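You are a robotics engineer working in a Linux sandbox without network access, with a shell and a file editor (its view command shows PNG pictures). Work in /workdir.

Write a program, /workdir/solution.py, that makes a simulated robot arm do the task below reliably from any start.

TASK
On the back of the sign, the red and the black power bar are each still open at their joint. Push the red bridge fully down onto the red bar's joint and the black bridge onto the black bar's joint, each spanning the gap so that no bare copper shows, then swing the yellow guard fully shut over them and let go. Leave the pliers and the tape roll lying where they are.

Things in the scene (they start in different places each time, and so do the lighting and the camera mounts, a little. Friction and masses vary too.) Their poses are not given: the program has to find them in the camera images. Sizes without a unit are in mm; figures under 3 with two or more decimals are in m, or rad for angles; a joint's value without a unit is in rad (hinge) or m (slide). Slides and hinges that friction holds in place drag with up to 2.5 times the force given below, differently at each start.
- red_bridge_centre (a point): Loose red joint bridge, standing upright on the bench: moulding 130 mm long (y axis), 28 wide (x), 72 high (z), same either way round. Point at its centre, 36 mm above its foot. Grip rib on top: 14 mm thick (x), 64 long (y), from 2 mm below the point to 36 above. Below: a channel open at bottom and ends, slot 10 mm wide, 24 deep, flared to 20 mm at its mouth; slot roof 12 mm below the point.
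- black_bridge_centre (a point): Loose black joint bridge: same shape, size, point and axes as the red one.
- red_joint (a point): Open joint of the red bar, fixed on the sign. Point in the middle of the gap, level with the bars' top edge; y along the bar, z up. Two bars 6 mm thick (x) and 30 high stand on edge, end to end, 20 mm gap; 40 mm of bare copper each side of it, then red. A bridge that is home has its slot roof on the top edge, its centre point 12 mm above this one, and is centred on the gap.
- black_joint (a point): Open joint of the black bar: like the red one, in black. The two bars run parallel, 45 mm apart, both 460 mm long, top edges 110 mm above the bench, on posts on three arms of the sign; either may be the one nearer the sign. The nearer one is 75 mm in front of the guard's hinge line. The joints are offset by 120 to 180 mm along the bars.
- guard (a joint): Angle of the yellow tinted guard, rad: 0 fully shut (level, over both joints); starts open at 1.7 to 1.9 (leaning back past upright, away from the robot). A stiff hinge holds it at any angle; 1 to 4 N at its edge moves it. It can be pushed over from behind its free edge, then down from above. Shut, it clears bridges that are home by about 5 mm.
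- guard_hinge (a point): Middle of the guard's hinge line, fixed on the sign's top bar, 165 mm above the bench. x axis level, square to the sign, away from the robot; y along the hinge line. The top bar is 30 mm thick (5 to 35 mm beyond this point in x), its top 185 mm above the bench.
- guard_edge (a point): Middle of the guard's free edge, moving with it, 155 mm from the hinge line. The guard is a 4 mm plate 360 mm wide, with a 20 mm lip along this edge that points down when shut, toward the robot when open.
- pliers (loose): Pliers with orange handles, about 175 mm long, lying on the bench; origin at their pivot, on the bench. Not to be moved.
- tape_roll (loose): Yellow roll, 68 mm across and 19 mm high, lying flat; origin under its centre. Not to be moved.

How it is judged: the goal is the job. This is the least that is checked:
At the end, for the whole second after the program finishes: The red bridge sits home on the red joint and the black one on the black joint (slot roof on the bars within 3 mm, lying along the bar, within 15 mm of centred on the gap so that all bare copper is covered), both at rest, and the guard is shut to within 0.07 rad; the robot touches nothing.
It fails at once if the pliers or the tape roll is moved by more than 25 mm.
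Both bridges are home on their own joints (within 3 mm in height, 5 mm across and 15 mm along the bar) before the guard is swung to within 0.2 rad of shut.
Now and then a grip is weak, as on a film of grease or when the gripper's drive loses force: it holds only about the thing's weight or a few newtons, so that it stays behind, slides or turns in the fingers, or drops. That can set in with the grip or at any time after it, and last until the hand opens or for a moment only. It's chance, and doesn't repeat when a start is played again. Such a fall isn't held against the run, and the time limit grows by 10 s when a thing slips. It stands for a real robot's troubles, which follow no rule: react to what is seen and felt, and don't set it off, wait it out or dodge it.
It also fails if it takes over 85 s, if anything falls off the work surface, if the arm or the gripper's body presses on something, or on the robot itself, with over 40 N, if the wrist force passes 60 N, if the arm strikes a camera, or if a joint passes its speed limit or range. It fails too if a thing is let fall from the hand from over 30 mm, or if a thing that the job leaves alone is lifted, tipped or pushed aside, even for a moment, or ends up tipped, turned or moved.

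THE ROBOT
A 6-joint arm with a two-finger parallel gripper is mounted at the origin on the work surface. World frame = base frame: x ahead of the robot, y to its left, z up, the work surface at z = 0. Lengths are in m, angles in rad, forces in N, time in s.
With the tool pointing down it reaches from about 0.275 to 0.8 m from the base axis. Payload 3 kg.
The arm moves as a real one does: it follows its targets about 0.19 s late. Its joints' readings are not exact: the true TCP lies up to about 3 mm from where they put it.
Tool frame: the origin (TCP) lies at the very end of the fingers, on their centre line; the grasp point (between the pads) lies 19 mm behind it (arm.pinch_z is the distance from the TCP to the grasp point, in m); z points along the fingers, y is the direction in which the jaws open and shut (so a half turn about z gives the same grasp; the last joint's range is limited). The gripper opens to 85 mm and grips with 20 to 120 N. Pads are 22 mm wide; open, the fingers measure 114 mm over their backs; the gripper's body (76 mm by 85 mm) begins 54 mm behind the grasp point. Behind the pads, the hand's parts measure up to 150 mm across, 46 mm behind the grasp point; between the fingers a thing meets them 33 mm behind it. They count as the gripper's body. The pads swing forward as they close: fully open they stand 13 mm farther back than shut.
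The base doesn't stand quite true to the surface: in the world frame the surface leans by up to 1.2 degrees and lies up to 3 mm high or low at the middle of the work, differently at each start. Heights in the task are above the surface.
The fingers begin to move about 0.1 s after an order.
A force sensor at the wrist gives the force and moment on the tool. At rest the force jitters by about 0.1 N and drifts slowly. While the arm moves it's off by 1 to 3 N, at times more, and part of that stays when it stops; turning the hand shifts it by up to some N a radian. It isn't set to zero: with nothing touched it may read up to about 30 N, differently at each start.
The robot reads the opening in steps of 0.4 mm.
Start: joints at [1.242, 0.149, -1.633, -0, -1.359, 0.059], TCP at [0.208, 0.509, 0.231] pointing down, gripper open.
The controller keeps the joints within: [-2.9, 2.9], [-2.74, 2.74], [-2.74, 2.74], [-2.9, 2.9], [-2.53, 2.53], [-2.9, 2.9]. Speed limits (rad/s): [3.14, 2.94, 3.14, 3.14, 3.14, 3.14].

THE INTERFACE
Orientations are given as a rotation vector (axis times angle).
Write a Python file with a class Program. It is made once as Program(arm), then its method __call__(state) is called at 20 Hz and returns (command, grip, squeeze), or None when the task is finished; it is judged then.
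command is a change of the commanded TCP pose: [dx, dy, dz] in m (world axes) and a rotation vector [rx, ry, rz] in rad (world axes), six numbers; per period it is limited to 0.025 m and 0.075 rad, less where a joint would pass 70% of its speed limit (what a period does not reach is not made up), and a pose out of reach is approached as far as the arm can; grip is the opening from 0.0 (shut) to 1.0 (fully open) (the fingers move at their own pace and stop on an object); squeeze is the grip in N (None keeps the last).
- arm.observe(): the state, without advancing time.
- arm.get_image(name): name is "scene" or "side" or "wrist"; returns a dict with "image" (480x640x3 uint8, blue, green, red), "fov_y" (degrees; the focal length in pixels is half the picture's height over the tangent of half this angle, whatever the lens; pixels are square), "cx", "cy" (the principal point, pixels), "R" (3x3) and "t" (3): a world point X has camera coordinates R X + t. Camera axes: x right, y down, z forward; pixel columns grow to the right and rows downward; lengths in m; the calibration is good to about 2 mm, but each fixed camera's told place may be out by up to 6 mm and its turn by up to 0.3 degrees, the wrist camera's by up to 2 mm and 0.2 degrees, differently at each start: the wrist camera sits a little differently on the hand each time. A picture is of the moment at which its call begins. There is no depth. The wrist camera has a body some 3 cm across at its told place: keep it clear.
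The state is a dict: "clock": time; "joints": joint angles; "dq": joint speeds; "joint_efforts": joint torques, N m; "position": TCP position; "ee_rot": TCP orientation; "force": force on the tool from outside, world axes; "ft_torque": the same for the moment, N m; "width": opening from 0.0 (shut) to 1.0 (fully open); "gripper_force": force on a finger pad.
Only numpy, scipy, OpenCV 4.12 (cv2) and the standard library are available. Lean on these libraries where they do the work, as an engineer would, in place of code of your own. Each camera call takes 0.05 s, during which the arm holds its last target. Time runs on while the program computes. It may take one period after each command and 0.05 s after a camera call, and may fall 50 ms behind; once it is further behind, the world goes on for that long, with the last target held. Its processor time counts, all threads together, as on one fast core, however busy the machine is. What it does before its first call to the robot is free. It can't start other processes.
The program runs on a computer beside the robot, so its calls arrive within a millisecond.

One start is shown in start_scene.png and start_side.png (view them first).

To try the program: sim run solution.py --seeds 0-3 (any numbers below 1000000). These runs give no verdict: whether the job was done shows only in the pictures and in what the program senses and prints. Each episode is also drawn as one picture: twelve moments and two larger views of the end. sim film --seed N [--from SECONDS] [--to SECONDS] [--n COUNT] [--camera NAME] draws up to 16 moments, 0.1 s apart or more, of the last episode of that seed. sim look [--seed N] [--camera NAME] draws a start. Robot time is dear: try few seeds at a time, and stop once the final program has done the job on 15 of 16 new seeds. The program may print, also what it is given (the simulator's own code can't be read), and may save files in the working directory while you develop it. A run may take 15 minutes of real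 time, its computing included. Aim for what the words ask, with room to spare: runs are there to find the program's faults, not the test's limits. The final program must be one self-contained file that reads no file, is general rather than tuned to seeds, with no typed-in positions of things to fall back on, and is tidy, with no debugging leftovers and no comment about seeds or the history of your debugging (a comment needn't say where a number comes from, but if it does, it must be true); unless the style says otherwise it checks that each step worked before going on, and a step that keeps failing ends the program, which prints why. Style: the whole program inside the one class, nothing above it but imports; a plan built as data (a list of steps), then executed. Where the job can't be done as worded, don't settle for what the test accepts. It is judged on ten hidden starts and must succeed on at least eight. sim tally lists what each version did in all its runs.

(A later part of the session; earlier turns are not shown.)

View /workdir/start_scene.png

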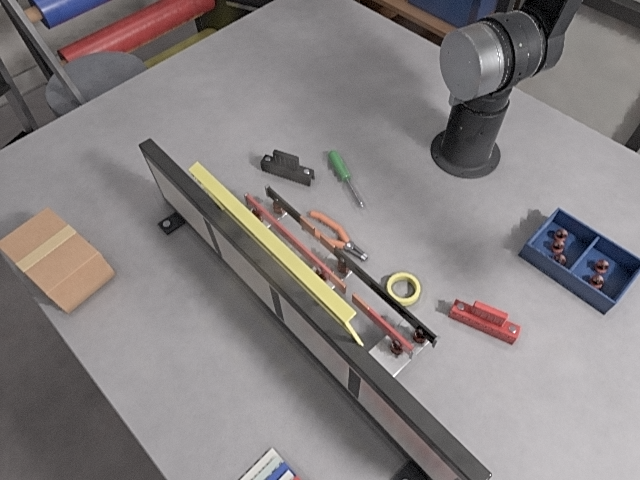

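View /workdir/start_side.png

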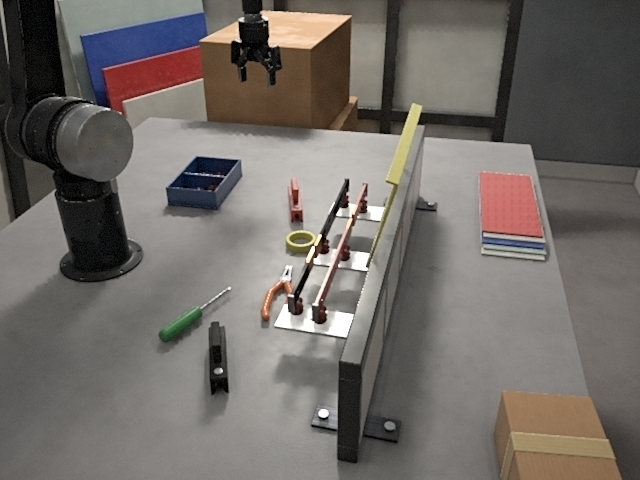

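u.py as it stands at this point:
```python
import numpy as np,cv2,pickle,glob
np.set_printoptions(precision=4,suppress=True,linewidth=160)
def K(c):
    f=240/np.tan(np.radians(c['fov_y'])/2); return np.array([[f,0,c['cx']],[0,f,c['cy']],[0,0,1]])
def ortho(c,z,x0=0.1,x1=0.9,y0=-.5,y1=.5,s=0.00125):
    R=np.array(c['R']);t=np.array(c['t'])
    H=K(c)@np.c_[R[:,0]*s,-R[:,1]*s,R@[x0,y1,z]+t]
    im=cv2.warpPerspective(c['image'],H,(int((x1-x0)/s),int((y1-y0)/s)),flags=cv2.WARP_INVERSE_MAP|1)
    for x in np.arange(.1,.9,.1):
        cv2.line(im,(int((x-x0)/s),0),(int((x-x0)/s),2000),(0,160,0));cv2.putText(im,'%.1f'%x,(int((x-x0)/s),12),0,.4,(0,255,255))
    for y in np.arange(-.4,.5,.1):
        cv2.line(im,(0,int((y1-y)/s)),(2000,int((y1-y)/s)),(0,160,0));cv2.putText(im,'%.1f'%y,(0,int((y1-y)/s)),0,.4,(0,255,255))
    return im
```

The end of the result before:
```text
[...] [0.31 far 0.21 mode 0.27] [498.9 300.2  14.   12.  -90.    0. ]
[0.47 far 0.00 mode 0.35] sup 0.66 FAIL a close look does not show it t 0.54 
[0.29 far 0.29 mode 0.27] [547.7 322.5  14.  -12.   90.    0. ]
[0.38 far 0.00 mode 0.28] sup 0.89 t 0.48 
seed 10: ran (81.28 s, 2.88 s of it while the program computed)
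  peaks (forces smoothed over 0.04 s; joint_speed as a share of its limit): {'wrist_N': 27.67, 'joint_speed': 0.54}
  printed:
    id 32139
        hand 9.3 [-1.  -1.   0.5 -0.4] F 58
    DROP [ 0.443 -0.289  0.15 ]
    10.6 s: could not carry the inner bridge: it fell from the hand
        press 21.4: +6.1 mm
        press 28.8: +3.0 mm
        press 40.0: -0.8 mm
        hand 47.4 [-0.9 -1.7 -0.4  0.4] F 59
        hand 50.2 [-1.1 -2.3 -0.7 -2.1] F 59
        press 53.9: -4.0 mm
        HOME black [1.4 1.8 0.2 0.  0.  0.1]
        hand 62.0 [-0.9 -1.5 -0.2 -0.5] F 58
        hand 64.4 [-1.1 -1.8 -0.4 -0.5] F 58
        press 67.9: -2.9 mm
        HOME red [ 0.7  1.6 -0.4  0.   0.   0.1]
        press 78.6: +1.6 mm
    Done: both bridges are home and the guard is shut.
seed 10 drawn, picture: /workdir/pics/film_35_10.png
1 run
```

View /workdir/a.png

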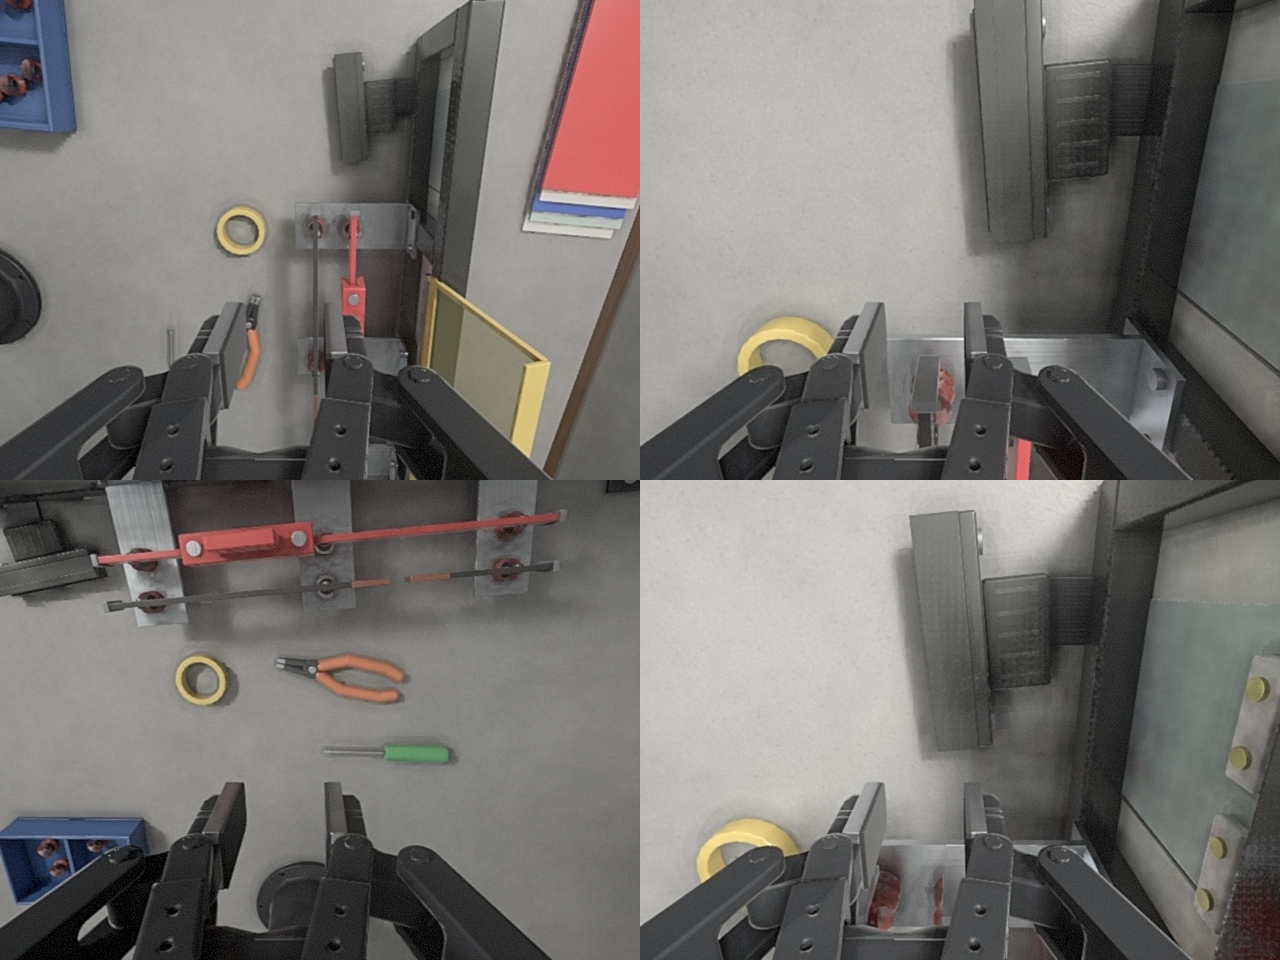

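```bash
cd /workdir; sed -n 20,440p solution.py; awk 'length>120' solution.py; grep -n "print\|seed" solution.py
```

```text
        """A step's check showed that it did not work."""

    # The things. Shapes are boxes (low corner, high corner) in the thing's own frame;
    # the bridge's rib is drawn slightly small because its edges are rounded.
    BRIDGE = np.array([[[-14, -65, -36], [14, 65, -2]], [[-6.5, -31, -2], [6.5, 31, 35.5]]]) / 1000
    COPPER = np.array([[[-3, -50, -30], [3, -10, 0]], [[-3, 10, -30], [3, 50, 0]]]) / 1000
    SCREW_HEADS = ((0, -0.051, 0), (0, 0.051, 0))
    SCREW_RADIUS = 0.007
    RIB_THICKNESS = 0.014
    RIB_LENGTH = 0.064
    CENTRE_UPRIGHT = 0.036  # height of a bridge's centre above the bench
    CENTRE_LYING = 0.014
    CENTRE_HOME = 0.012  # and above its joint
    BAR_TOP = 0.110
    BAR_SPACING = 0.045
    BAR_LENGTH = 0.460
    HINGE_SETBACK = 0.075
    HINGE_HEIGHT = 0.165
    GUARD_LENGTH = 0.155
    # The sign, the open guard, and the bars on their arms, in the hinge's frame.
    OBSTACLES = np.array([[[5, -480, -200], [40, 480, 20]], [[0, -185, 0], [60, 185, 160]],
                          [[-150, -235, -200], [0, 235, -55]]]) / 1000

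    # The robot.
    PERIOD = 0.05
    FULL_OPENING = 0.085
    RIB_OPENING = 0.032  # narrow enough for the knuckles to clear the guard at the inner bar
    SQUEEZE = 60
    TURN_SPEEDS = (1.4, 0.6)  # of yaw and of tilt
    LEAST_REACH = 0.275
    WRIST_RANGE = 2.84
    BUMP_FORCE = 35
    FINGER_ROW = 292  # wrist pictures show the hand below this row
    GRIP_RISE = 0.006  # height of the fingertips above a held bridge's centre
    OVERVIEW = np.array([0.43, 0.0, 0.39, 0.0, 0.0])  # hand pose that shows the bench ahead
    TRIES = 4

    def __init__(self, arm):
        cv2.setNumThreads(1)
        self.arm = arm
        self.copper_model = self.edge_model(self.COPPER, (), lambda x, y, z: z == 0)
        self.bridge_model = self.edge_model(  # no edge across the channel's mouth
            self.BRIDGE, self.SCREW_HEADS, lambda x, y, z: z > -0.035 or abs(x) > 0.01)
        self.held_model = self.edge_model(  # the top faces that show between the fingers
            self.BRIDGE, self.SCREW_HEADS, lambda x, y, z: z > 0.035 or (y > 0.032 and z > -0.003))
        self.colours = {}  # "inner" or "outer" -> that bar's colour
        self.joints = {}  # bar -> pose of its joint
        self.bridges = {}  # bar -> pose of its loose bridge, while that is known
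        self.origins = {}  # bar -> the point of the bench where its bridge first stood
        self.false_leads = []  # places where a close look showed no bridge
        self.lost_at = None  # where the hand was when a bridge fell, until it has looked there
        self.middle = None  # a point halfway along the bars
        self.obstacles = self.OBSTACLES
        self.opening = self.FULL_OPENING
        self.state = arm.observe()
        self.target = np.r_[self.state["position"], self.heading(self.tool()[:3, 0]), 0]
        self.camera_offset = self.within(self.tool(), self.picture()["eye"])
        self.run = self.execute(self.make_plan())

    def __call__(self, state):
        self.state = state
        command = next(self.run, None)
        if command is None:
            return None
        return command, self.opening / self.FULL_OPENING, self.SQUEEZE

    # ---------------------------------------------------------------- the plan

    def make_plan(self):
        """The steps in order. After a failure the plan goes back to the step named by "retry",
        except that a "laden" step is simply repeated while the bridge is still in the hand."""
        def step(name, action, *args, retry=None, laden=False):
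            return {"name": name, "action": action, "args": args, "retry": retry or name, "laden": laden}

        plan = [step("survey the bench", self.survey)]
        for bar in ("inner", "outer"):
            locate = f"locate the {bar} bridge"
            plan += [
                step(f"measure the {bar} joint", self.measure_joint, bar),
                step(locate, self.locate, bar),
                step(f"move the {bar} bridge clear, if toppled", self.lay_clear, bar, retry=locate),
                step(f"stand the {bar} bridge up, if toppled", self.stand_up, bar, retry=locate),
                step(f"pick up the {bar} bridge", self.pick, bar, retry=locate),
                step(f"carry the {bar} bridge", self.carry, bar, retry=locate, laden=True),
                step(f"push the {bar} bridge home", self.push_home, bar, retry=locate, laden=True),
                step(f"confirm the {bar} bridge is home", self.inspect, bar, retry=locate),
            ]
        return plan + [step("shut the guard", self.shut_guard),
                       step("confirm the guard stays shut", self.inspect_guard, retry="shut the guard")]

    def execute(self, plan):
        names = [step["name"] for step in plan]
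        failures = [0] * len(plan)
        index = 0
        while index < len(plan):
            step = plan[index]
            try:
                yield from step["action"](*step["args"])
                index += 1
            except self.StepFailed as reason:
                failures[index] += 1
                print(f"{self.state['clock']:.1f} s: could not {step['name']}: {reason}")
                if failures[index] == self.TRIES:
                    print(f"Stopping: that step has failed {self.TRIES} times.")
                    return
                if not self.holding():
                    index = names.index(step["retry"])
                elif not step["laden"]:
                    print("Stopping: the bridge is in the hand and cannot safely be let go here.")
                    return
        print("Done: both bridges are home and the guard is shut.")

    # ---------------------------------------------------------------- the steps

    def survey(self):
        yield from self.move(self.OVERVIEW)
        view = self.picture()
        joints, self.middle = self.find_bars(view)
        outward = joints["red"][:3, 0]
        self.colours = dict(zip(("outer", "inner"), sorted(joints, key=lambda c: joints[c][:3, 3] @ outward)))
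        self.joints = {bar: joints[colour] for bar, colour in self.colours.items()}
        for bar, colour in self.colours.items():
            self.bridges[bar] = self.find_bridge(view, colour, fallen=False)

    def measure_joint(self, bar):
        rough = self.joints[bar]
        view = yield from self.look_at(rough[:3, 3], lead=0.009)
        # Green minus blue sets copper apart from red, black and grey alike.
        view["image"] = 2 * (view["image"][..., 1:2] - view["image"][..., :1])
        guesses = [rough @ self.frame((0, 0, rise)) for rise in np.linspace(-0.008, 0.008, 5)]
        _, guess = self.best(self.match(view, self.copper_model, guesses, 24))
        joint, support = self.fit(view, self.copper_model, guess, (0.003, 0.003, 0.004, 0, 0, 0.003))
        if support < 0.7:
            raise self.StepFailed("its copper does not show clearly")
        self.joints[bar] = joint

    def locate(self, bar):
        """Measures a loose bridge from close by, after searching the bench if it has been lost."""
        if bar not in self.bridges:
            view = yield from self.look_around()
            self.bridges[bar] = self.find_bridge(view, self.colours[bar], fallen=True)
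        rough = self.bridges.pop(bar)
        view = yield from self.look_at(rough[:3, 3])
        ground = rough[2, 3] - (self.CENTRE_UPRIGHT if self.is_upright(rough) else self.CENTRE_LYING)
        yaws = self.heading(rough[:3, 1]) - np.pi / 2 + np.radians(np.arange(-10, 11, 2.5))
        guesses = [pose for rise in (-0.008, 0, 0.008)
                   for pose in self.resting_poses((*rough[:2, 3], ground + rise), yaws, lying=True)]
        bridge = self.measure_bridge(view, self.colours[bar], guesses, 40 if self.is_upright(rough) else 70)
        if bridge is None:
            self.false_leads.append(rough[:3, 3])
            raise self.StepFailed("a close look does not show it")
        self.false_leads.clear()
        self.origins.setdefault(bar, bridge[:3, 3] - (0, 0, self.CENTRE_UPRIGHT))
        self.bridges[bar] = bridge

    def lay_clear(self, bar):
        """Lays a toppled bridge on the free bench where it came from, so that the hand has room to swing."""
        if self.is_upright(self.bridges[bar]):
            return
        bridge = self.bridges.pop(bar)
        rib, reach, rise = bridge[:3, 2], 0.027, 0.001
        self.opening = self.FULL_OPENING
        grip = self.choose_grip(bridge[:3, 3] + reach * rib + (0, 0, rise - self.CENTRE_LYING), rib, (0, 0.4))
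        hinge = self.hinge()
        along = hinge[:3, 1]
        side = np.sign(self.within(hinge, self.origins[bar])[1])
        site = self.backed_off(self.origins[bar] + 0.06 * side * along, 0.24)
        new_rib = along * np.sign(np.cos(grip[3] - self.heading(rib)))
        laid = np.r_[site + reach * new_rib + (0, 0, rise), self.heading(along), grip[4]]

        yield from self.take(grip, self.RIB_LENGTH, creep=0.016)
        lifted = self.raised(grip, 0.04)
        yield from self.move(lifted, self.backed_off(lifted, 0.24), self.raised(laid, 0.04),
                             self.raised(laid, 0.016), speed=0.2)
        yield from self.put_down(laid, doubt=0.005)
        self.bridges[bar] = self.resting_poses(site, [self.heading(new_rib)], lying=True)[-1]
        yield from self.locate(bar)

    def stand_up(self, bar):
        """Takes a toppled bridge by the ends of its rib and swings it through a quarter turn."""
        if self.is_upright(self.bridges[bar]):
            return
        bridge = self.bridges.pop(bar)
        rib = bridge[:3, 2]
        facing = rib @ self.hinge()[:3, 1]
        if abs(facing) < 0.9:
            raise self.StepFailed("it turned while being laid down")
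        yaw, tilt = self.heading(rib * facing), np.copysign(np.pi / 4, facing)
        ground = bridge[:3, 3] - (0, 0, self.CENTRE_LYING)
        reach, below = 0.008, 0.006  # from the lying bridge's centre to the fingertips
        grip = np.r_[bridge[:3, 3] + reach * rib - (0, 0, below), yaw, tilt]
        stood = np.r_[ground + below * rib + (0, 0, self.CENTRE_UPRIGHT + reach), yaw, -tilt]

        self.opening = self.FULL_OPENING
        yield from self.take(grip, self.RIB_LENGTH)
        yield from self.move(self.raised(grip, 0.05), self.raised(stood, 0.014), speed=0.15)
        yield from self.put_down(stood, doubt=0.005)
        self.bridges[bar] = self.resting_poses(ground, [yaw], lying=False)[0]
        yield from self.locate(bar)
        if not self.is_upright(self.bridges[bar]):
            raise self.StepFailed("it still lies on its side")

    def pick(self, bar):
        bridge = self.bridges[bar]
        grip = self.choose_grip(self.apply(bridge, (0, 0, self.GRIP_RISE)), bridge[:3, 1])
        yield from self.take(grip, self.RIB_THICKNESS)
        lift = 0.018
        yield from self.move(self.raised(grip, lift), speed=0.08)
        slip = self.slip_in_hand()
        firm = self.state["gripper_force"] > self.SQUEEZE / 2
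        if not firm or slip is None or slip[2, 3] < -0.009 or abs(slip[2, 1]) > 0.2:
            sag, doubt = (lift / 2, lift / 2) if slip is None else (-slip[2, 3], 0.003)
            yield from self.put_down(self.raised(grip, sag), doubt)
            raise self.StepFailed("the grip is weak")
        del self.bridges[bar]

    def carry(self, bar):
        """Goes round the end of the bar and then along it, never over the pliers or the tape."""
        joint = self.joints[bar]
        rise = self.CENTRE_UPRIGHT + self.GRIP_RISE + 0.028

        def over_bar(along):
            return np.r_[self.apply(joint, (0, along, rise)), self.heading(joint[:3, 1]), 0]

        start, middle = self.within(joint, [self.target[:3], self.middle])
        if start[2] > 0:
            route = [self.raised(self.target, rise - start[2])]
        else:
            entry = over_bar(middle[1] + np.copysign(self.BAR_LENGTH / 2 + 0.085, start[1] - middle[1]))
            lifted = self.raised(self.target, 0.03)
            route = [lifted, np.r_[0.2 * lifted[:2] + 0.8 * entry[:2], entry[2:]], entry]
        for command in self.move(*route, over_bar(0), speed=0.3):
            yield command
            self.check_hold()

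    def push_home(self, bar):
        joint = self.joints[bar]
        slip = self.slip_in_hand()
        shift = np.zeros(3) if slip is None else slip[:3, 3]
        doubt = 0.025 if slip is None else 0.002 + 0.065 * abs(slip[2, 1])
        seat = np.array([0, 0, self.CENTRE_HOME + self.GRIP_RISE])
        home = np.r_[self.apply(joint, seat - shift), self.heading(joint[:3, 1]), 0]
        above = self.raised(home, 0.03 + doubt)
        yield from self.move(above, speed=0.15)
        self.check_hold()
        reached = yield from self.press(home[2] + doubt, joint[2, 3] + seat[2] - 0.012, force=14)
        if self.holding() and reached > home[2] + doubt + 0.01:
            yield from self.move(above, speed=0.08)
            raise self.StepFailed(f"it stopped {1000 * (reached - home[2]):.0f} mm short")
        yield from self.release()

    def inspect(self, bar):
        home = self.joints[bar] @ self.frame((0, 0, self.CENTRE_HOME))
        view = yield from self.look_at(home[:3, 3])
        bridge = self.measure_bridge(view, self.colours[bar], [home], 40)
        if bridge is None:
            raise self.StepFailed("it is not on the joint")
        miss = self.within(home, bridge[:3, 3])
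        askew = abs(bridge[:3, 1] @ home[:3, 0]) > 0.05
        if askew or abs(miss[0]) > 0.004 or abs(miss[1]) > 0.008 or not -0.006 < miss[2] < 0.003:
            self.bridges[bar] = bridge
            raise self.StepFailed(f"it sits {np.round(1000 * miss)} mm off")
        corners = self.within(self.hinge(), home[:3, 3]) + np.outer((-1, 1), (0.014, 0.065, 0.036))
        self.obstacles = np.r_[self.obstacles, [corners]]

    def shut_guard(self):
        """Sweeps the shut fingers round the hinge, from behind the open guard down to its stop."""
        hinge = self.hinge()
        radius, fingertip, behind, over = 0.138, 0.013, 0.082, self.GUARD_LENGTH + 0.04

        def at(x, z):
            return np.r_[self.apply(hinge, (x, 0, z)), self.heading(hinge[:3, 0]), 0]

        arc = [at(fingertip - radius * np.cos(angle), radius * np.sin(angle))
               for angle in np.linspace(1.95, 0.14, 30)]
        self.opening = 0
        yield from self.travel(at(-0.15, over))
        yield from self.move(at(behind, over), at(behind, 0.128), speed=0.22)
        yield from self.move(*arc, speed=0.1)
        shut = hinge[2, 3] + 0.002
        reached = yield from self.press(shut + 0.002, shut - 0.008, force=18)
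        yield from self.move(at(-0.125, 0.03), at(-0.17, 0.11), speed=0.2, feel=False)
        if abs(reached - shut) > 0.007:
            raise self.StepFailed(f"the fingers stopped {1000 * (reached - shut):.0f} mm from its shut height")

    def inspect_guard(self):
        yield from self.wait(0.1)
        view = self.picture()
        across, along = np.mgrid[-0.008:0.008:17j, -0.16:0.16:33j]
        edge = self.apply(self.hinge(), np.dstack([across - self.GUARD_LENGTH, along, 0 * along]))
        yellow = self.sample(self.colour_map(view, "yellow"), self.project(view, edge))
        if np.mean(yellow.max(axis=0) > 0.15) < 0.6:
            raise self.StepFailed("its free edge is not over the bars")

    # ---------------------------------------------------------------- handling

    def holding(self):
        return self.opening == 0 and self.state["width"] * self.FULL_OPENING > self.RIB_THICKNESS / 2

    def check_hold(self):
        if not self.holding():
            self.lost_at = self.state["position"].copy()
            raise self.StepFailed("it fell from the hand")

    def choose_grip(self, place, direction, tilts=(0,)):
        """A free hand pose at place with the camera toward direction, or else away from it."""
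        yaws = self.heading(direction) + np.pi * np.arange(-2, 3)
        usual = self.heading(self.hinge()[:3, 1])
        base_lead = self.state["joints"][0] - self.heading(self.state["position"])
        for tilt, yaw in itertools.product(tilts, sorted(yaws, key=lambda yaw: abs(yaw - usual))):
            grip = np.r_[place, yaw, tilt]
            if abs(self.heading(place) + base_lead - yaw) < self.WRIST_RANGE and self.clearance(grip) > 0:
                return grip
        raise self.StepFailed("the sign leaves the hand no room to grip it")

    def take(self, grip, width, creep=0.0):
        """Comes down on a part of the given width, feeling its way over the last creep, and grips it."""
        yield from self.travel(self.raised(grip, 0.07), settle=False)
        yield from self.move(self.raised(grip, creep), speed=0.12)
        if creep:
            advance = 0.008  # the pads swing forward as they close, so that much room is needed below them
            reached = yield from self.press(grip[2] - advance, grip[2] - advance, force=6)
            yield from self.move(self.raised(grip, reached + advance - grip[2]))
        stroke = self.opening - width
        self.opening = 0
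        yield from self.wait(0.35 + 6 * stroke)
        gripped = self.state["width"] * self.FULL_OPENING
        if abs(gripped - width) > 0.005:
            yield from self.release()
            raise self.StepFailed(f"the fingers closed to {1000 * gripped:.0f} mm")

    def put_down(self, hand, doubt):
        """Feels for the support at a hand pose whose height is known to within doubt, and lets go."""
        yield from self.press(hand[2] + doubt, hand[2] - doubt, force=5)
        yield from self.release()

    def release(self):
        spare = self.RIB_OPENING - self.RIB_THICKNESS
        self.opening = min(self.state["width"] * self.FULL_OPENING + spare, self.FULL_OPENING)
        yield self.step_to(self.raised(self.target, self.state["position"][2] - self.target[2]))
        yield from self.wait(0.3)
        yield from self.move(self.raised(self.target, 0.05), speed=0.1)

    def look_around(self):
        """Takes a wide picture: of the bench under a fresh fall, or else of the whole bench."""
        if self.lost_at is None:
            yield from self.travel(self.OVERVIEW)
            return self.picture()
        place, self.lost_at = self.backed_off(self.lost_at * (1, 1, 0), 0.12), None
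        return (yield from self.look_at(place, lead=0.075, height=0.54))

    def look_at(self, place, lead=0.026, height=0.23):
        """Takes a picture from above place, with the camera lead further along the bars."""
        hinge = self.hinge()
        yaw = self.heading(hinge[:3, 1])
        eye = self.backed_off(place + lead * hinge[:3, 1] + (0, 0, height), self.HINGE_SETBACK)
        hand = np.r_[eye - self.attitude(yaw, 0).apply(self.camera_offset), yaw, 0]
        self.opening = self.RIB_OPENING
        if self.clearance(hand) < 0.015:
            hand[2] = max(hand[2], hinge[2, 3])
        yield from self.travel(hand)
        return self.picture()

    # ---------------------------------------------------------------- motion

    def step_to(self, hand):
        turn = self.attitude(*hand[3:]) * self.attitude(*self.target[3:]).inv()
        command = np.r_[hand[:3] - self.target[:3], turn.as_rotvec()]
        self.target = hand
        return command

    def wait(self, seconds):
        for _ in range(round(seconds / self.PERIOD)):
            yield np.zeros(6)

    def move(self, *waypoints, speed=0.35, settle=True, feel=True):
        """Runs through hand poses with rounded corners. If feel, backs off and fails on a bump."""
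        path = np.array([self.target, *waypoints])
        legs = np.diff(path, axis=0)
        durations = np.maximum(np.linalg.norm(legs[:, :3], axis=1) / speed,
                               np.linalg.norm(legs[:, 3:] / self.TURN_SPEEDS, axis=1))
        times = np.r_[0, np.cumsum(durations + 1e-6)]
        ticks = np.arange(-2, times[-1] / self.PERIOD + 3) * self.PERIOD
        hands = np.column_stack([np.interp(ticks, times, column) for column in path.T])
        hands = ndimage.uniform_filter1d(hands, 5, axis=0, mode="nearest")
        tare = self.state["force"].copy()
        for count in range(1, len(hands)):
            yield self.step_to(hands[count])
            if feel and np.linalg.norm(self.state["force"] - tare) > self.BUMP_FORCE:
                for hand in hands[:count][::-1][:10]:
                    yield self.step_to(hand)
                raise self.StepFailed("the hand bumped into something")
        for _ in range(20 if settle else 0):
            yield np.zeros(6)
            if np.abs(self.state["dq"]).max() < 0.012:
                break

    def travel(self, goal, settle=True):
        """Goes straight to a hand pose if the way is free; else over the bars, turning clear of the sign."""
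        detour = []
        if min(self.clearance(hand) for hand in np.linspace(self.target, goal, 12)) < 0.018:
            height = self.hinge()[2, 3] + 0.02
            detour = [self.raised(hand, max(0, height - hand[2])) for hand in (self.target, goal)]
            if abs(goal[3] - self.target[3]) > 0.1:
                detour = [self.backed_off(hand, 0.15) for hand in detour]
        yield from self.move(*detour, goal, settle=settle)

    def press(self, expected, lowest, force):
        """Lowers the hand until it meets the force or is at lowest, creeping from the expected
        height of contact on and giving way sideways. Returns the height reached."""
        tare = self.state["force"].copy()
        while self.state["position"][2] > lowest and self.target[2] > lowest - 0.01:
            felt = self.state["force"] - tare
            if felt[2] > 0.9 * force:
                break
            speed = np.clip(3 * (self.target[2] - expected), 0.009, 0.016) * min(1, 1.2 - felt[2] / force)
            drift = 0.0005 * (felt[:2] - np.clip(felt[:2], -4, 4))
            yield self.step_to(self.target + np.r_[drift, -speed, 0, 0] * self.PERIOD)
        return self.state["position"][2]

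    def clearance(self, hand):
121:                print(f"{self.state['clock']:.1f} s: could not {step['name']}: {reason}")
123:                    print(f"Stopping: that step has failed {self.TRIES} times.")
128:                    print("Stopping: the bridge is in the hand and cannot safely be let go here.")
130:        print("Done: both bridges are home and the guard is shut.")
```

```bash
cd /workdir; python3 - <<'E'
s=open('solution.py').read()
s=s.replace("and then along it, never over the pliers or the tape.","and then along it, instead of across the pliers and the tape.")
s=s.replace("""0.036  # height of a bridge's centre above the bench
    CENTRE_LYING = 0.014
    CENTRE_HOME = 0.012  # and above its joint""","""0.036  # height of a standing bridge's centre above the bench
    CENTRE_LYING = 0.014  # the same for one on its side
    CENTRE_HOME = 0.012  # height of a fitted bridge's centre above its joint""")
open('solution.py','w').write(s)
E
sim run solution.py --seeds 100-107
```

```text
seed 100: ran (44.86 s, 0.96 s of it while the program computed)
  peaks (forces smoothed over 0.04 s; joint_speed as a share of its limit): {'wrist_N': 23.0, 'joint_speed': 0.52}
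  printed:
    Done: both bridges are home and the guard is shut.
seed 101: ran (42.62 s, 0.67 s of it while the program computed)
  peaks (forces smoothed over 0.04 s; joint_speed as a share of its limit): {'wrist_N': 22.89, 'joint_speed': 0.52}
  printed:
    Done: both bridges are home and the guard is shut.
seed 102: ran (43.1 s, 0.7 s of it while the program computed)
  peaks (forces smoothed over 0.04 s; joint_speed as a share of its limit): {'wrist_N': 22.58, 'joint_speed': 0.52}
  printed:
    Done: both bridges are home and the guard is shut.
seed 103: ran (44.33 s, 0.68 s of it while the program computed)
  peaks (forces smoothed over 0.04 s; joint_speed as a share of its limit): {'wrist_N': 22.3, 'joint_speed': 0.51}
  printed:
    Done: both bridges are home and the guard is shut.
seed 104: ran (42.4 s, 0.8 s of it while the program computed)
  peaks (forces smoothed over 0.04 s; joint_speed as a share of its limit): {'wrist_N': 23.21, 'joint_speed': 0.51}
  printed:
    Done: both bridges are home and the guard is shut.
seed 105: ran (44.13 s, 0.88 s of it while the program computed)
  peaks (forces smoothed over 0.04 s; joint_speed as a share of its limit): {'wrist_N': 21.19, 'joint_speed': 0.5}
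  printed:
    Done: both bridges are home and the guard is shut.
seed 106: ran (44.2 s, 0.65 s of it while the program computed)
  peaks (forces smoothed over 0.04 s; joint_speed as a share of its limit): {'wrist_N': 21.61, 'joint_speed': 0.51}
  printed:
    Done: both bridges are home and the guard is shut.
seed 107: ran (42.45 s, 0.85 s of it while the program computed)
  peaks (forces smoothed over 0.04 s; joint_speed as a share of its limit): {'wrist_N': 21.11, 'joint_speed': 0.53}
  printed:
    Done: both bridges are home and the guard is shut.
seed 100 drawn, picture: /workdir/pics/film_43_100.png
seed 101 drawn, picture: /workdir/pics/film_43_101.png
seed 102 drawn, picture: /workdir/pics/film_43_102.png
seed 103 drawn, picture: /workdir/pics/film_43_103.png
seed 104 drawn, picture: /workdir/pics/film_43_104.png
seed 105 drawn, picture: /workdir/pics/film_43_105.png
seed 106 drawn, picture: /workdir/pics/film_43_106.png
seed 107 drawn, picture: /workdir/pics/film_43_107.png
8 run
```

```bash
cd /workdir; sim run solution.py --seeds 108-115 | grep -v drawn; python3 -c "
from u import *
for n,r in(('a',range(100,108)),('b',range(108,116))):
    im=[cv2.resize(cv2.imread(glob.glob('pics/film_*_%d.png'%s)[0])[675:],None,fx=.83,fy=.83,interpolation=3) for s in r]
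    cv2.imwrite(n+'.png',np.vstack([np.hstack(im[i:i+2]) for i in range(0,8,2)]))"; sim tally
```

View /workdir/a.png

View /workdir/b.png

```text
seed 108: ran (41.3 s, 0.65 s of it while the program computed)
  peaks (forces smoothed over 0.04 s; joint_speed as a share of its limit): {'wrist_N': 21.07, 'joint_speed': 0.52}
  printed:
    Done: both bridges are home and the guard is shut.
seed 109: ran (42.63 s, 0.68 s of it while the program computed)
  peaks (forces smoothed over 0.04 s; joint_speed as a share of its limit): {'wrist_N': 30.5, 'joint_speed': 0.5}
  printed:
    Done: both bridges are home and the guard is shut.
seed 110: ran (44.56 s, 0.66 s of it while the program computed)
  peaks (forces smoothed over 0.04 s; joint_speed as a share of its limit): {'wrist_N': 27.55, 'joint_speed': 0.52}
  printed:
    Done: both bridges are home and the guard is shut.
seed 111: ran (42.27 s, 0.72 s of it while the program computed)
  peaks (forces smoothed over 0.04 s; joint_speed as a share of its limit): {'wrist_N': 22.45, 'joint_speed': 0.51}
  printed:
    Done: both bridges are home and the guard is shut.
seed 112: ran (42.15 s, 0.65 s of it while the program computed)
  peaks (forces smoothed over 0.04 s; joint_speed as a share of its limit): {'wrist_N': 21.91, 'joint_speed': 0.52}
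  printed:
    Done: both bridges are home and the guard is shut.
seed 113: ran (44.26 s, 0.86 s of it while the program computed)
  peaks (forces smoothed over 0.04 s; joint_speed as a share of its limit): {'wrist_N': 27.79, 'joint_speed': 0.53}
  printed:
    Done: both bridges are home and the guard is shut.
seed 114: ran (55.07 s, 1.12 s of it while the program computed)
  peaks (forces smoothed over 0.04 s; joint_speed as a share of its limit): {'wrist_N': 21.29, 'joint_speed': 0.52}
  printed:
    25.5 s: could not pick up the outer bridge: the grip is weak
    31.8 s: could not pick up the outer bridge: the grip is weak
    Done: both bridges are home and the guard is shut.
seed 115: ran (44.08 s, 0.78 s of it while the program computed)
  peaks (forces smoothed over 0.04 s; joint_speed as a share of its limit): {'wrist_N': 25.17, 'joint_speed': 0.52}
  printed:
    Done: both bridges are home and the guard is shut.
8 run
versions 1-8: 24 runs
version 9, run10.py: 1 runs, on seeds 10; peak wrist force 7 N, highest fall 62 mm, largest shift of a thing to be left alone 0 mm
version 10, run11.py: 1 runs, on seeds 11; peak wrist force 22 N, highest fall 27 mm, largest shift of a thing to be left alone 0 mm
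version 11, run12.py: 1 runs, on seeds 12; peak wrist force 22 N, highest fall 29 mm, largest shift of a thing to be left alone 0 mm
version 12, run10.py: 1 runs, on seeds 10; peak wrist force 7 N, highest fall 65 mm, largest shift of a thing to be left alone 0 mm
version 13, run13.py: 1 runs, on seeds 13; peak wrist force 25 N, highest fall 27 mm, largest shift of a thing to be left alone 0 mm
version 14, run14.py: 1 runs, on seeds 14; peak wrist force 13 N, highest fall 114 mm, largest shift of a thing to be left alone 0 mm
version 15, run10.py: 1 runs, on seeds 10; peak wrist force 60 N, highest fall 44 mm, largest shift of a thing to be left alone 0 mm
version 16, run14.py: 1 runs, on seeds 14; peak wrist force 11 N, highest fall 90 mm, largest shift of a thing to be left alone 0 mm
version 17, run10.py: 1 runs, on seeds 10; peak wrist force 68 N, highest fall 51 mm, largest shift of a thing to be left alone 0 mm
version 18, run14.py: 1 runs, on seeds 14; peak wrist force 28 N, highest fall 102 mm, largest shift of a thing to be left alone 0 mm
version 19, run10.py: 1 runs, on seeds 10; peak wrist force 28 N, highest fall 59 mm, largest shift of a thing to be left alone 0 mm
version 20, solution.py as it stands: 16 runs, on seeds 100-115; peak wrist force 30 N, highest fall 0 mm, largest shift of a thing to be left alone 0 mm
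```

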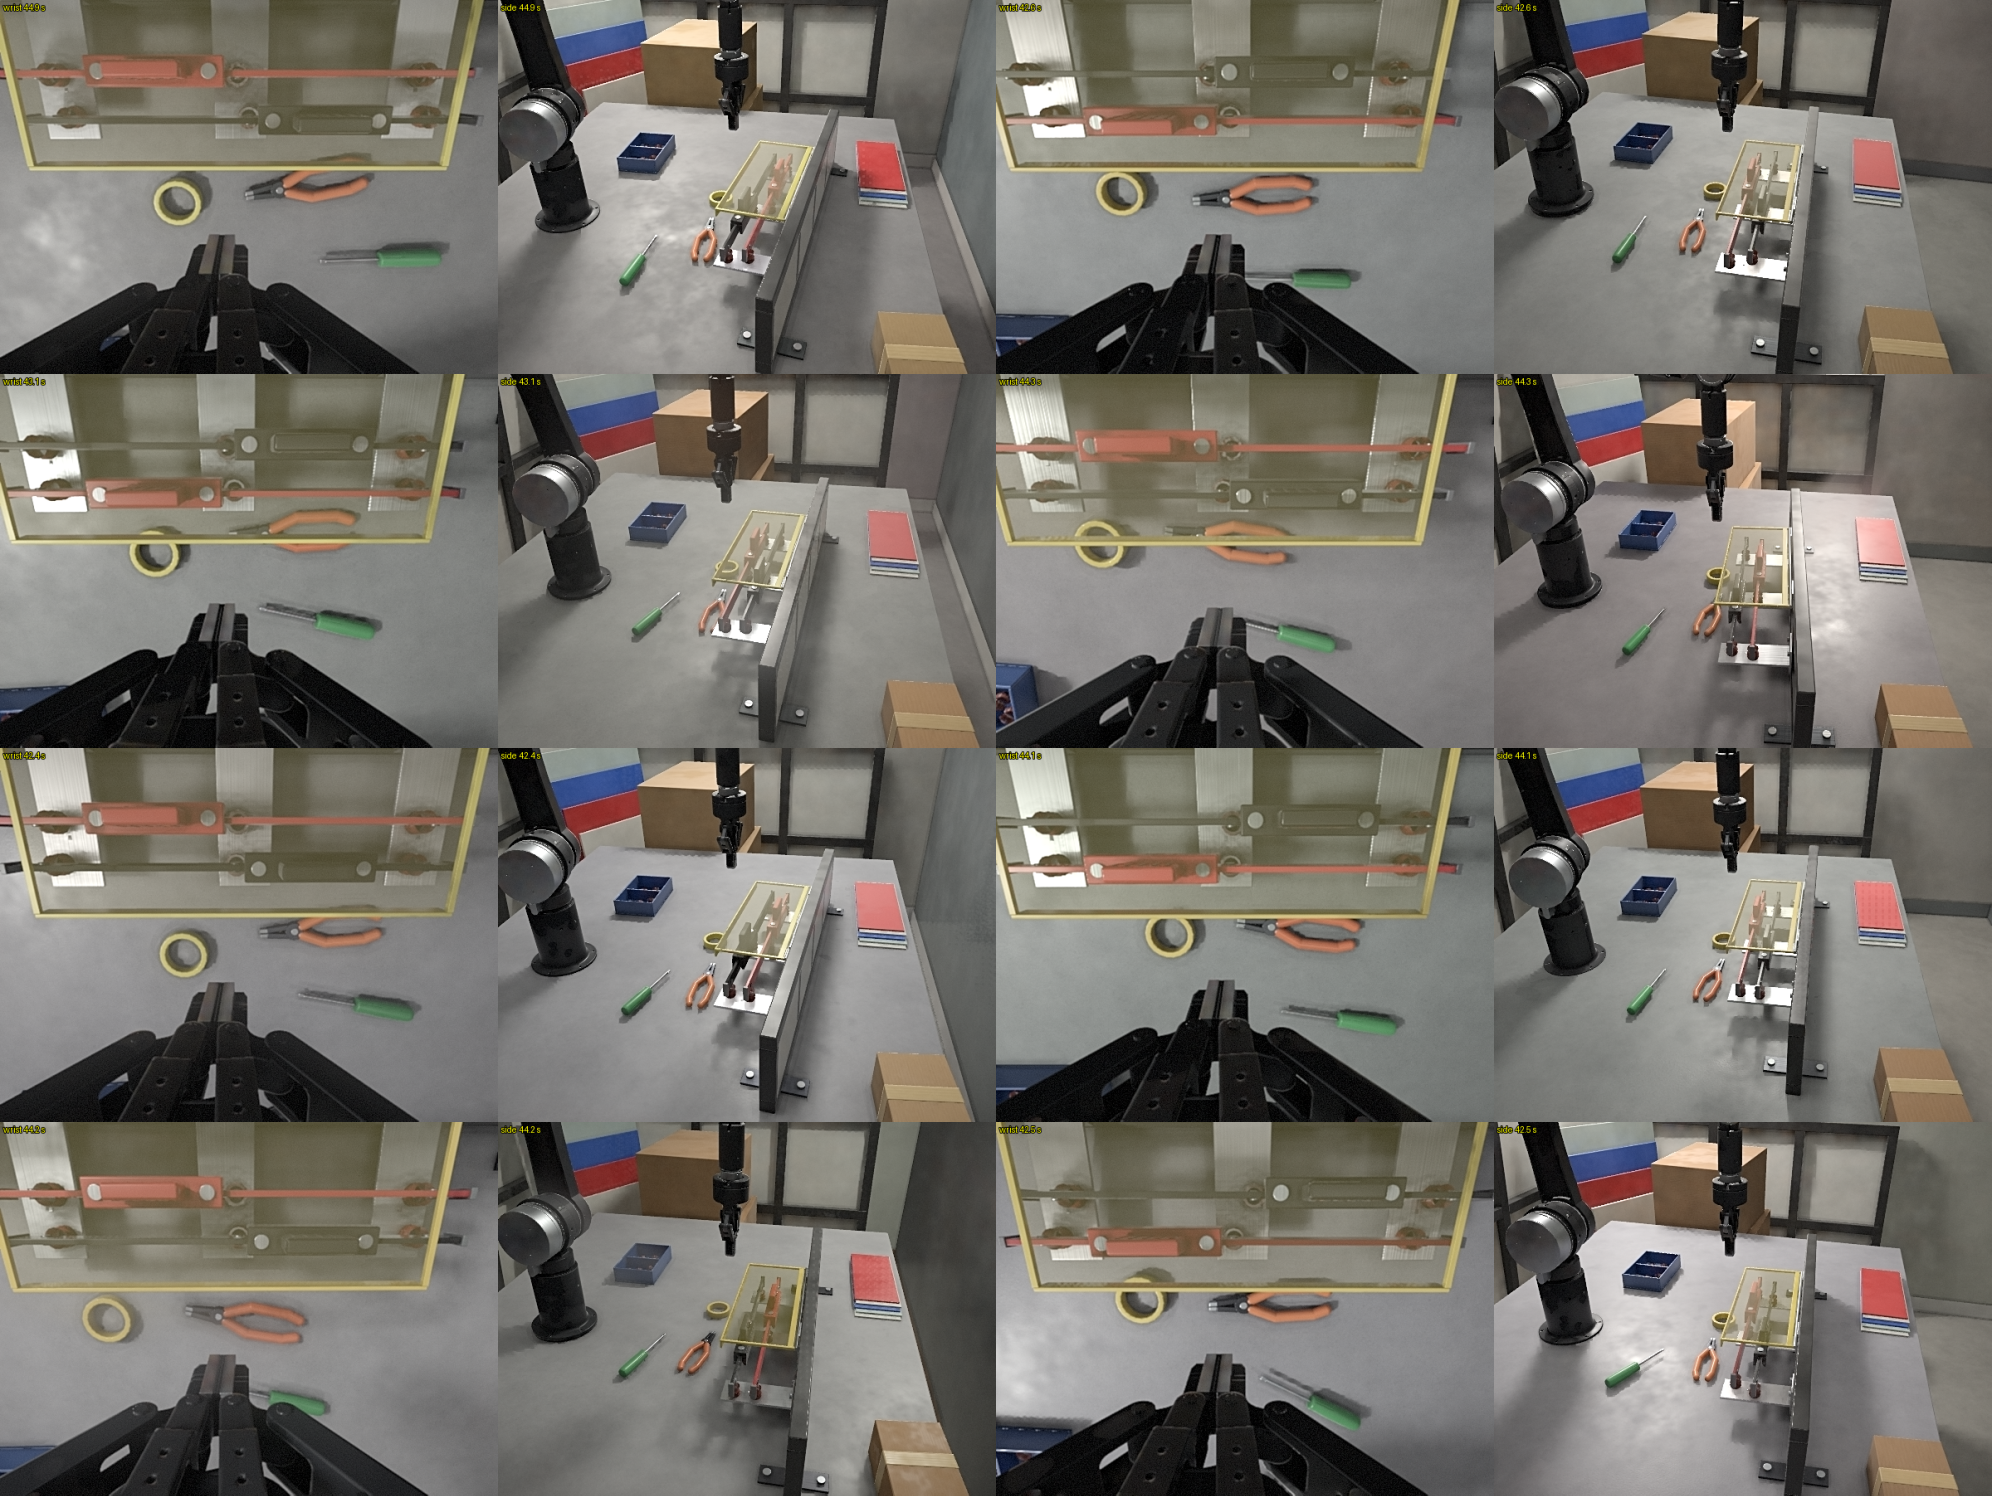

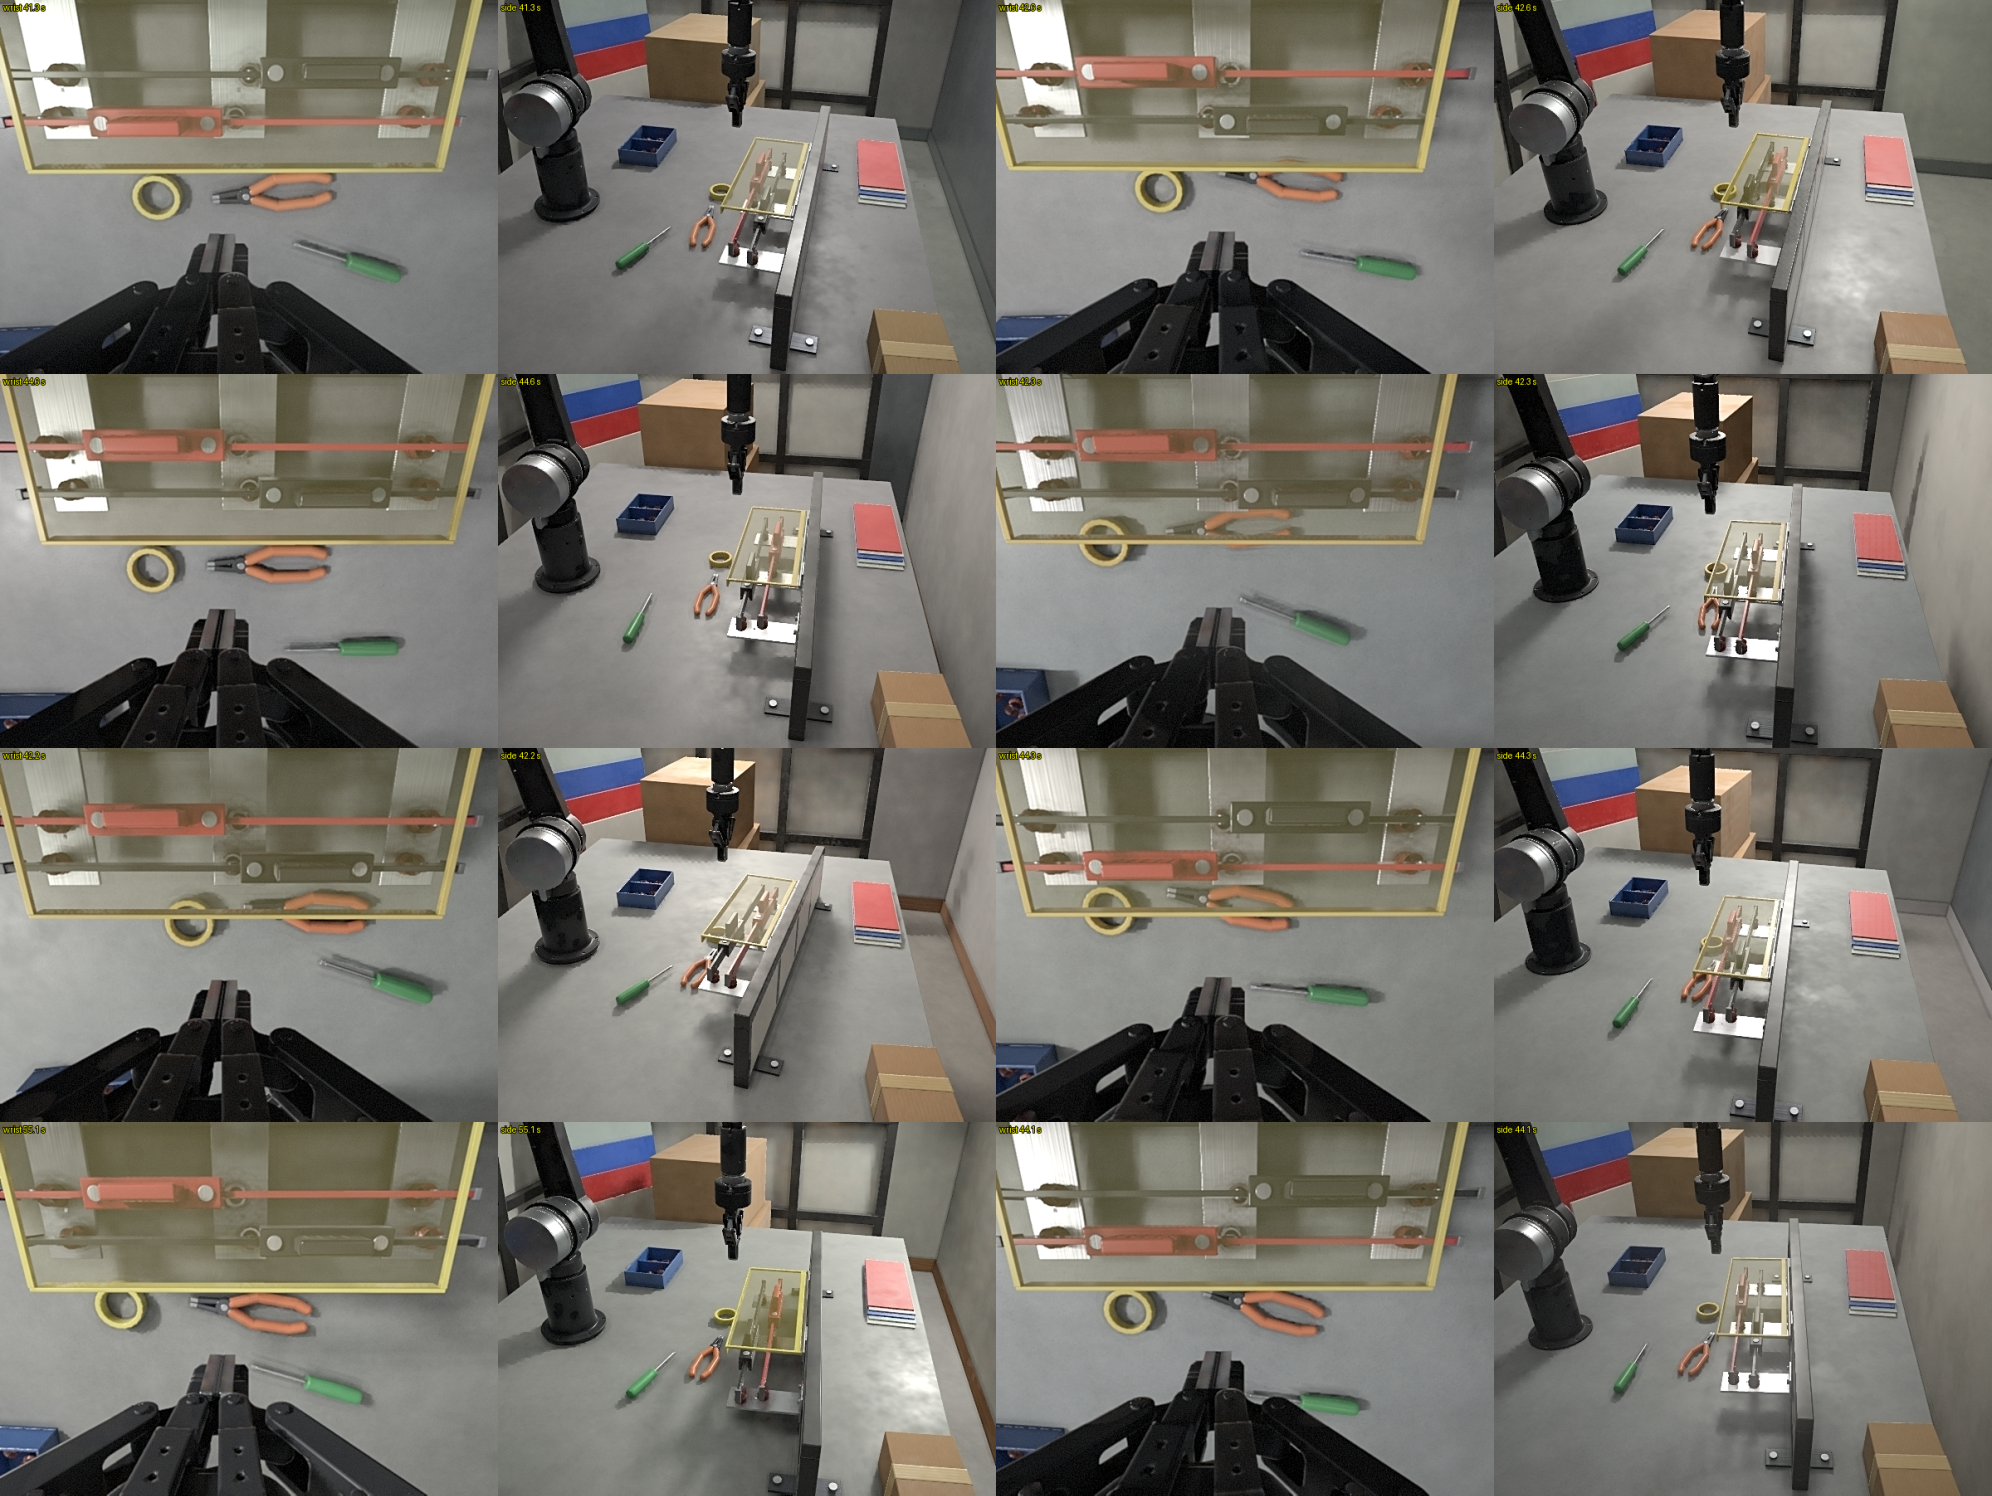

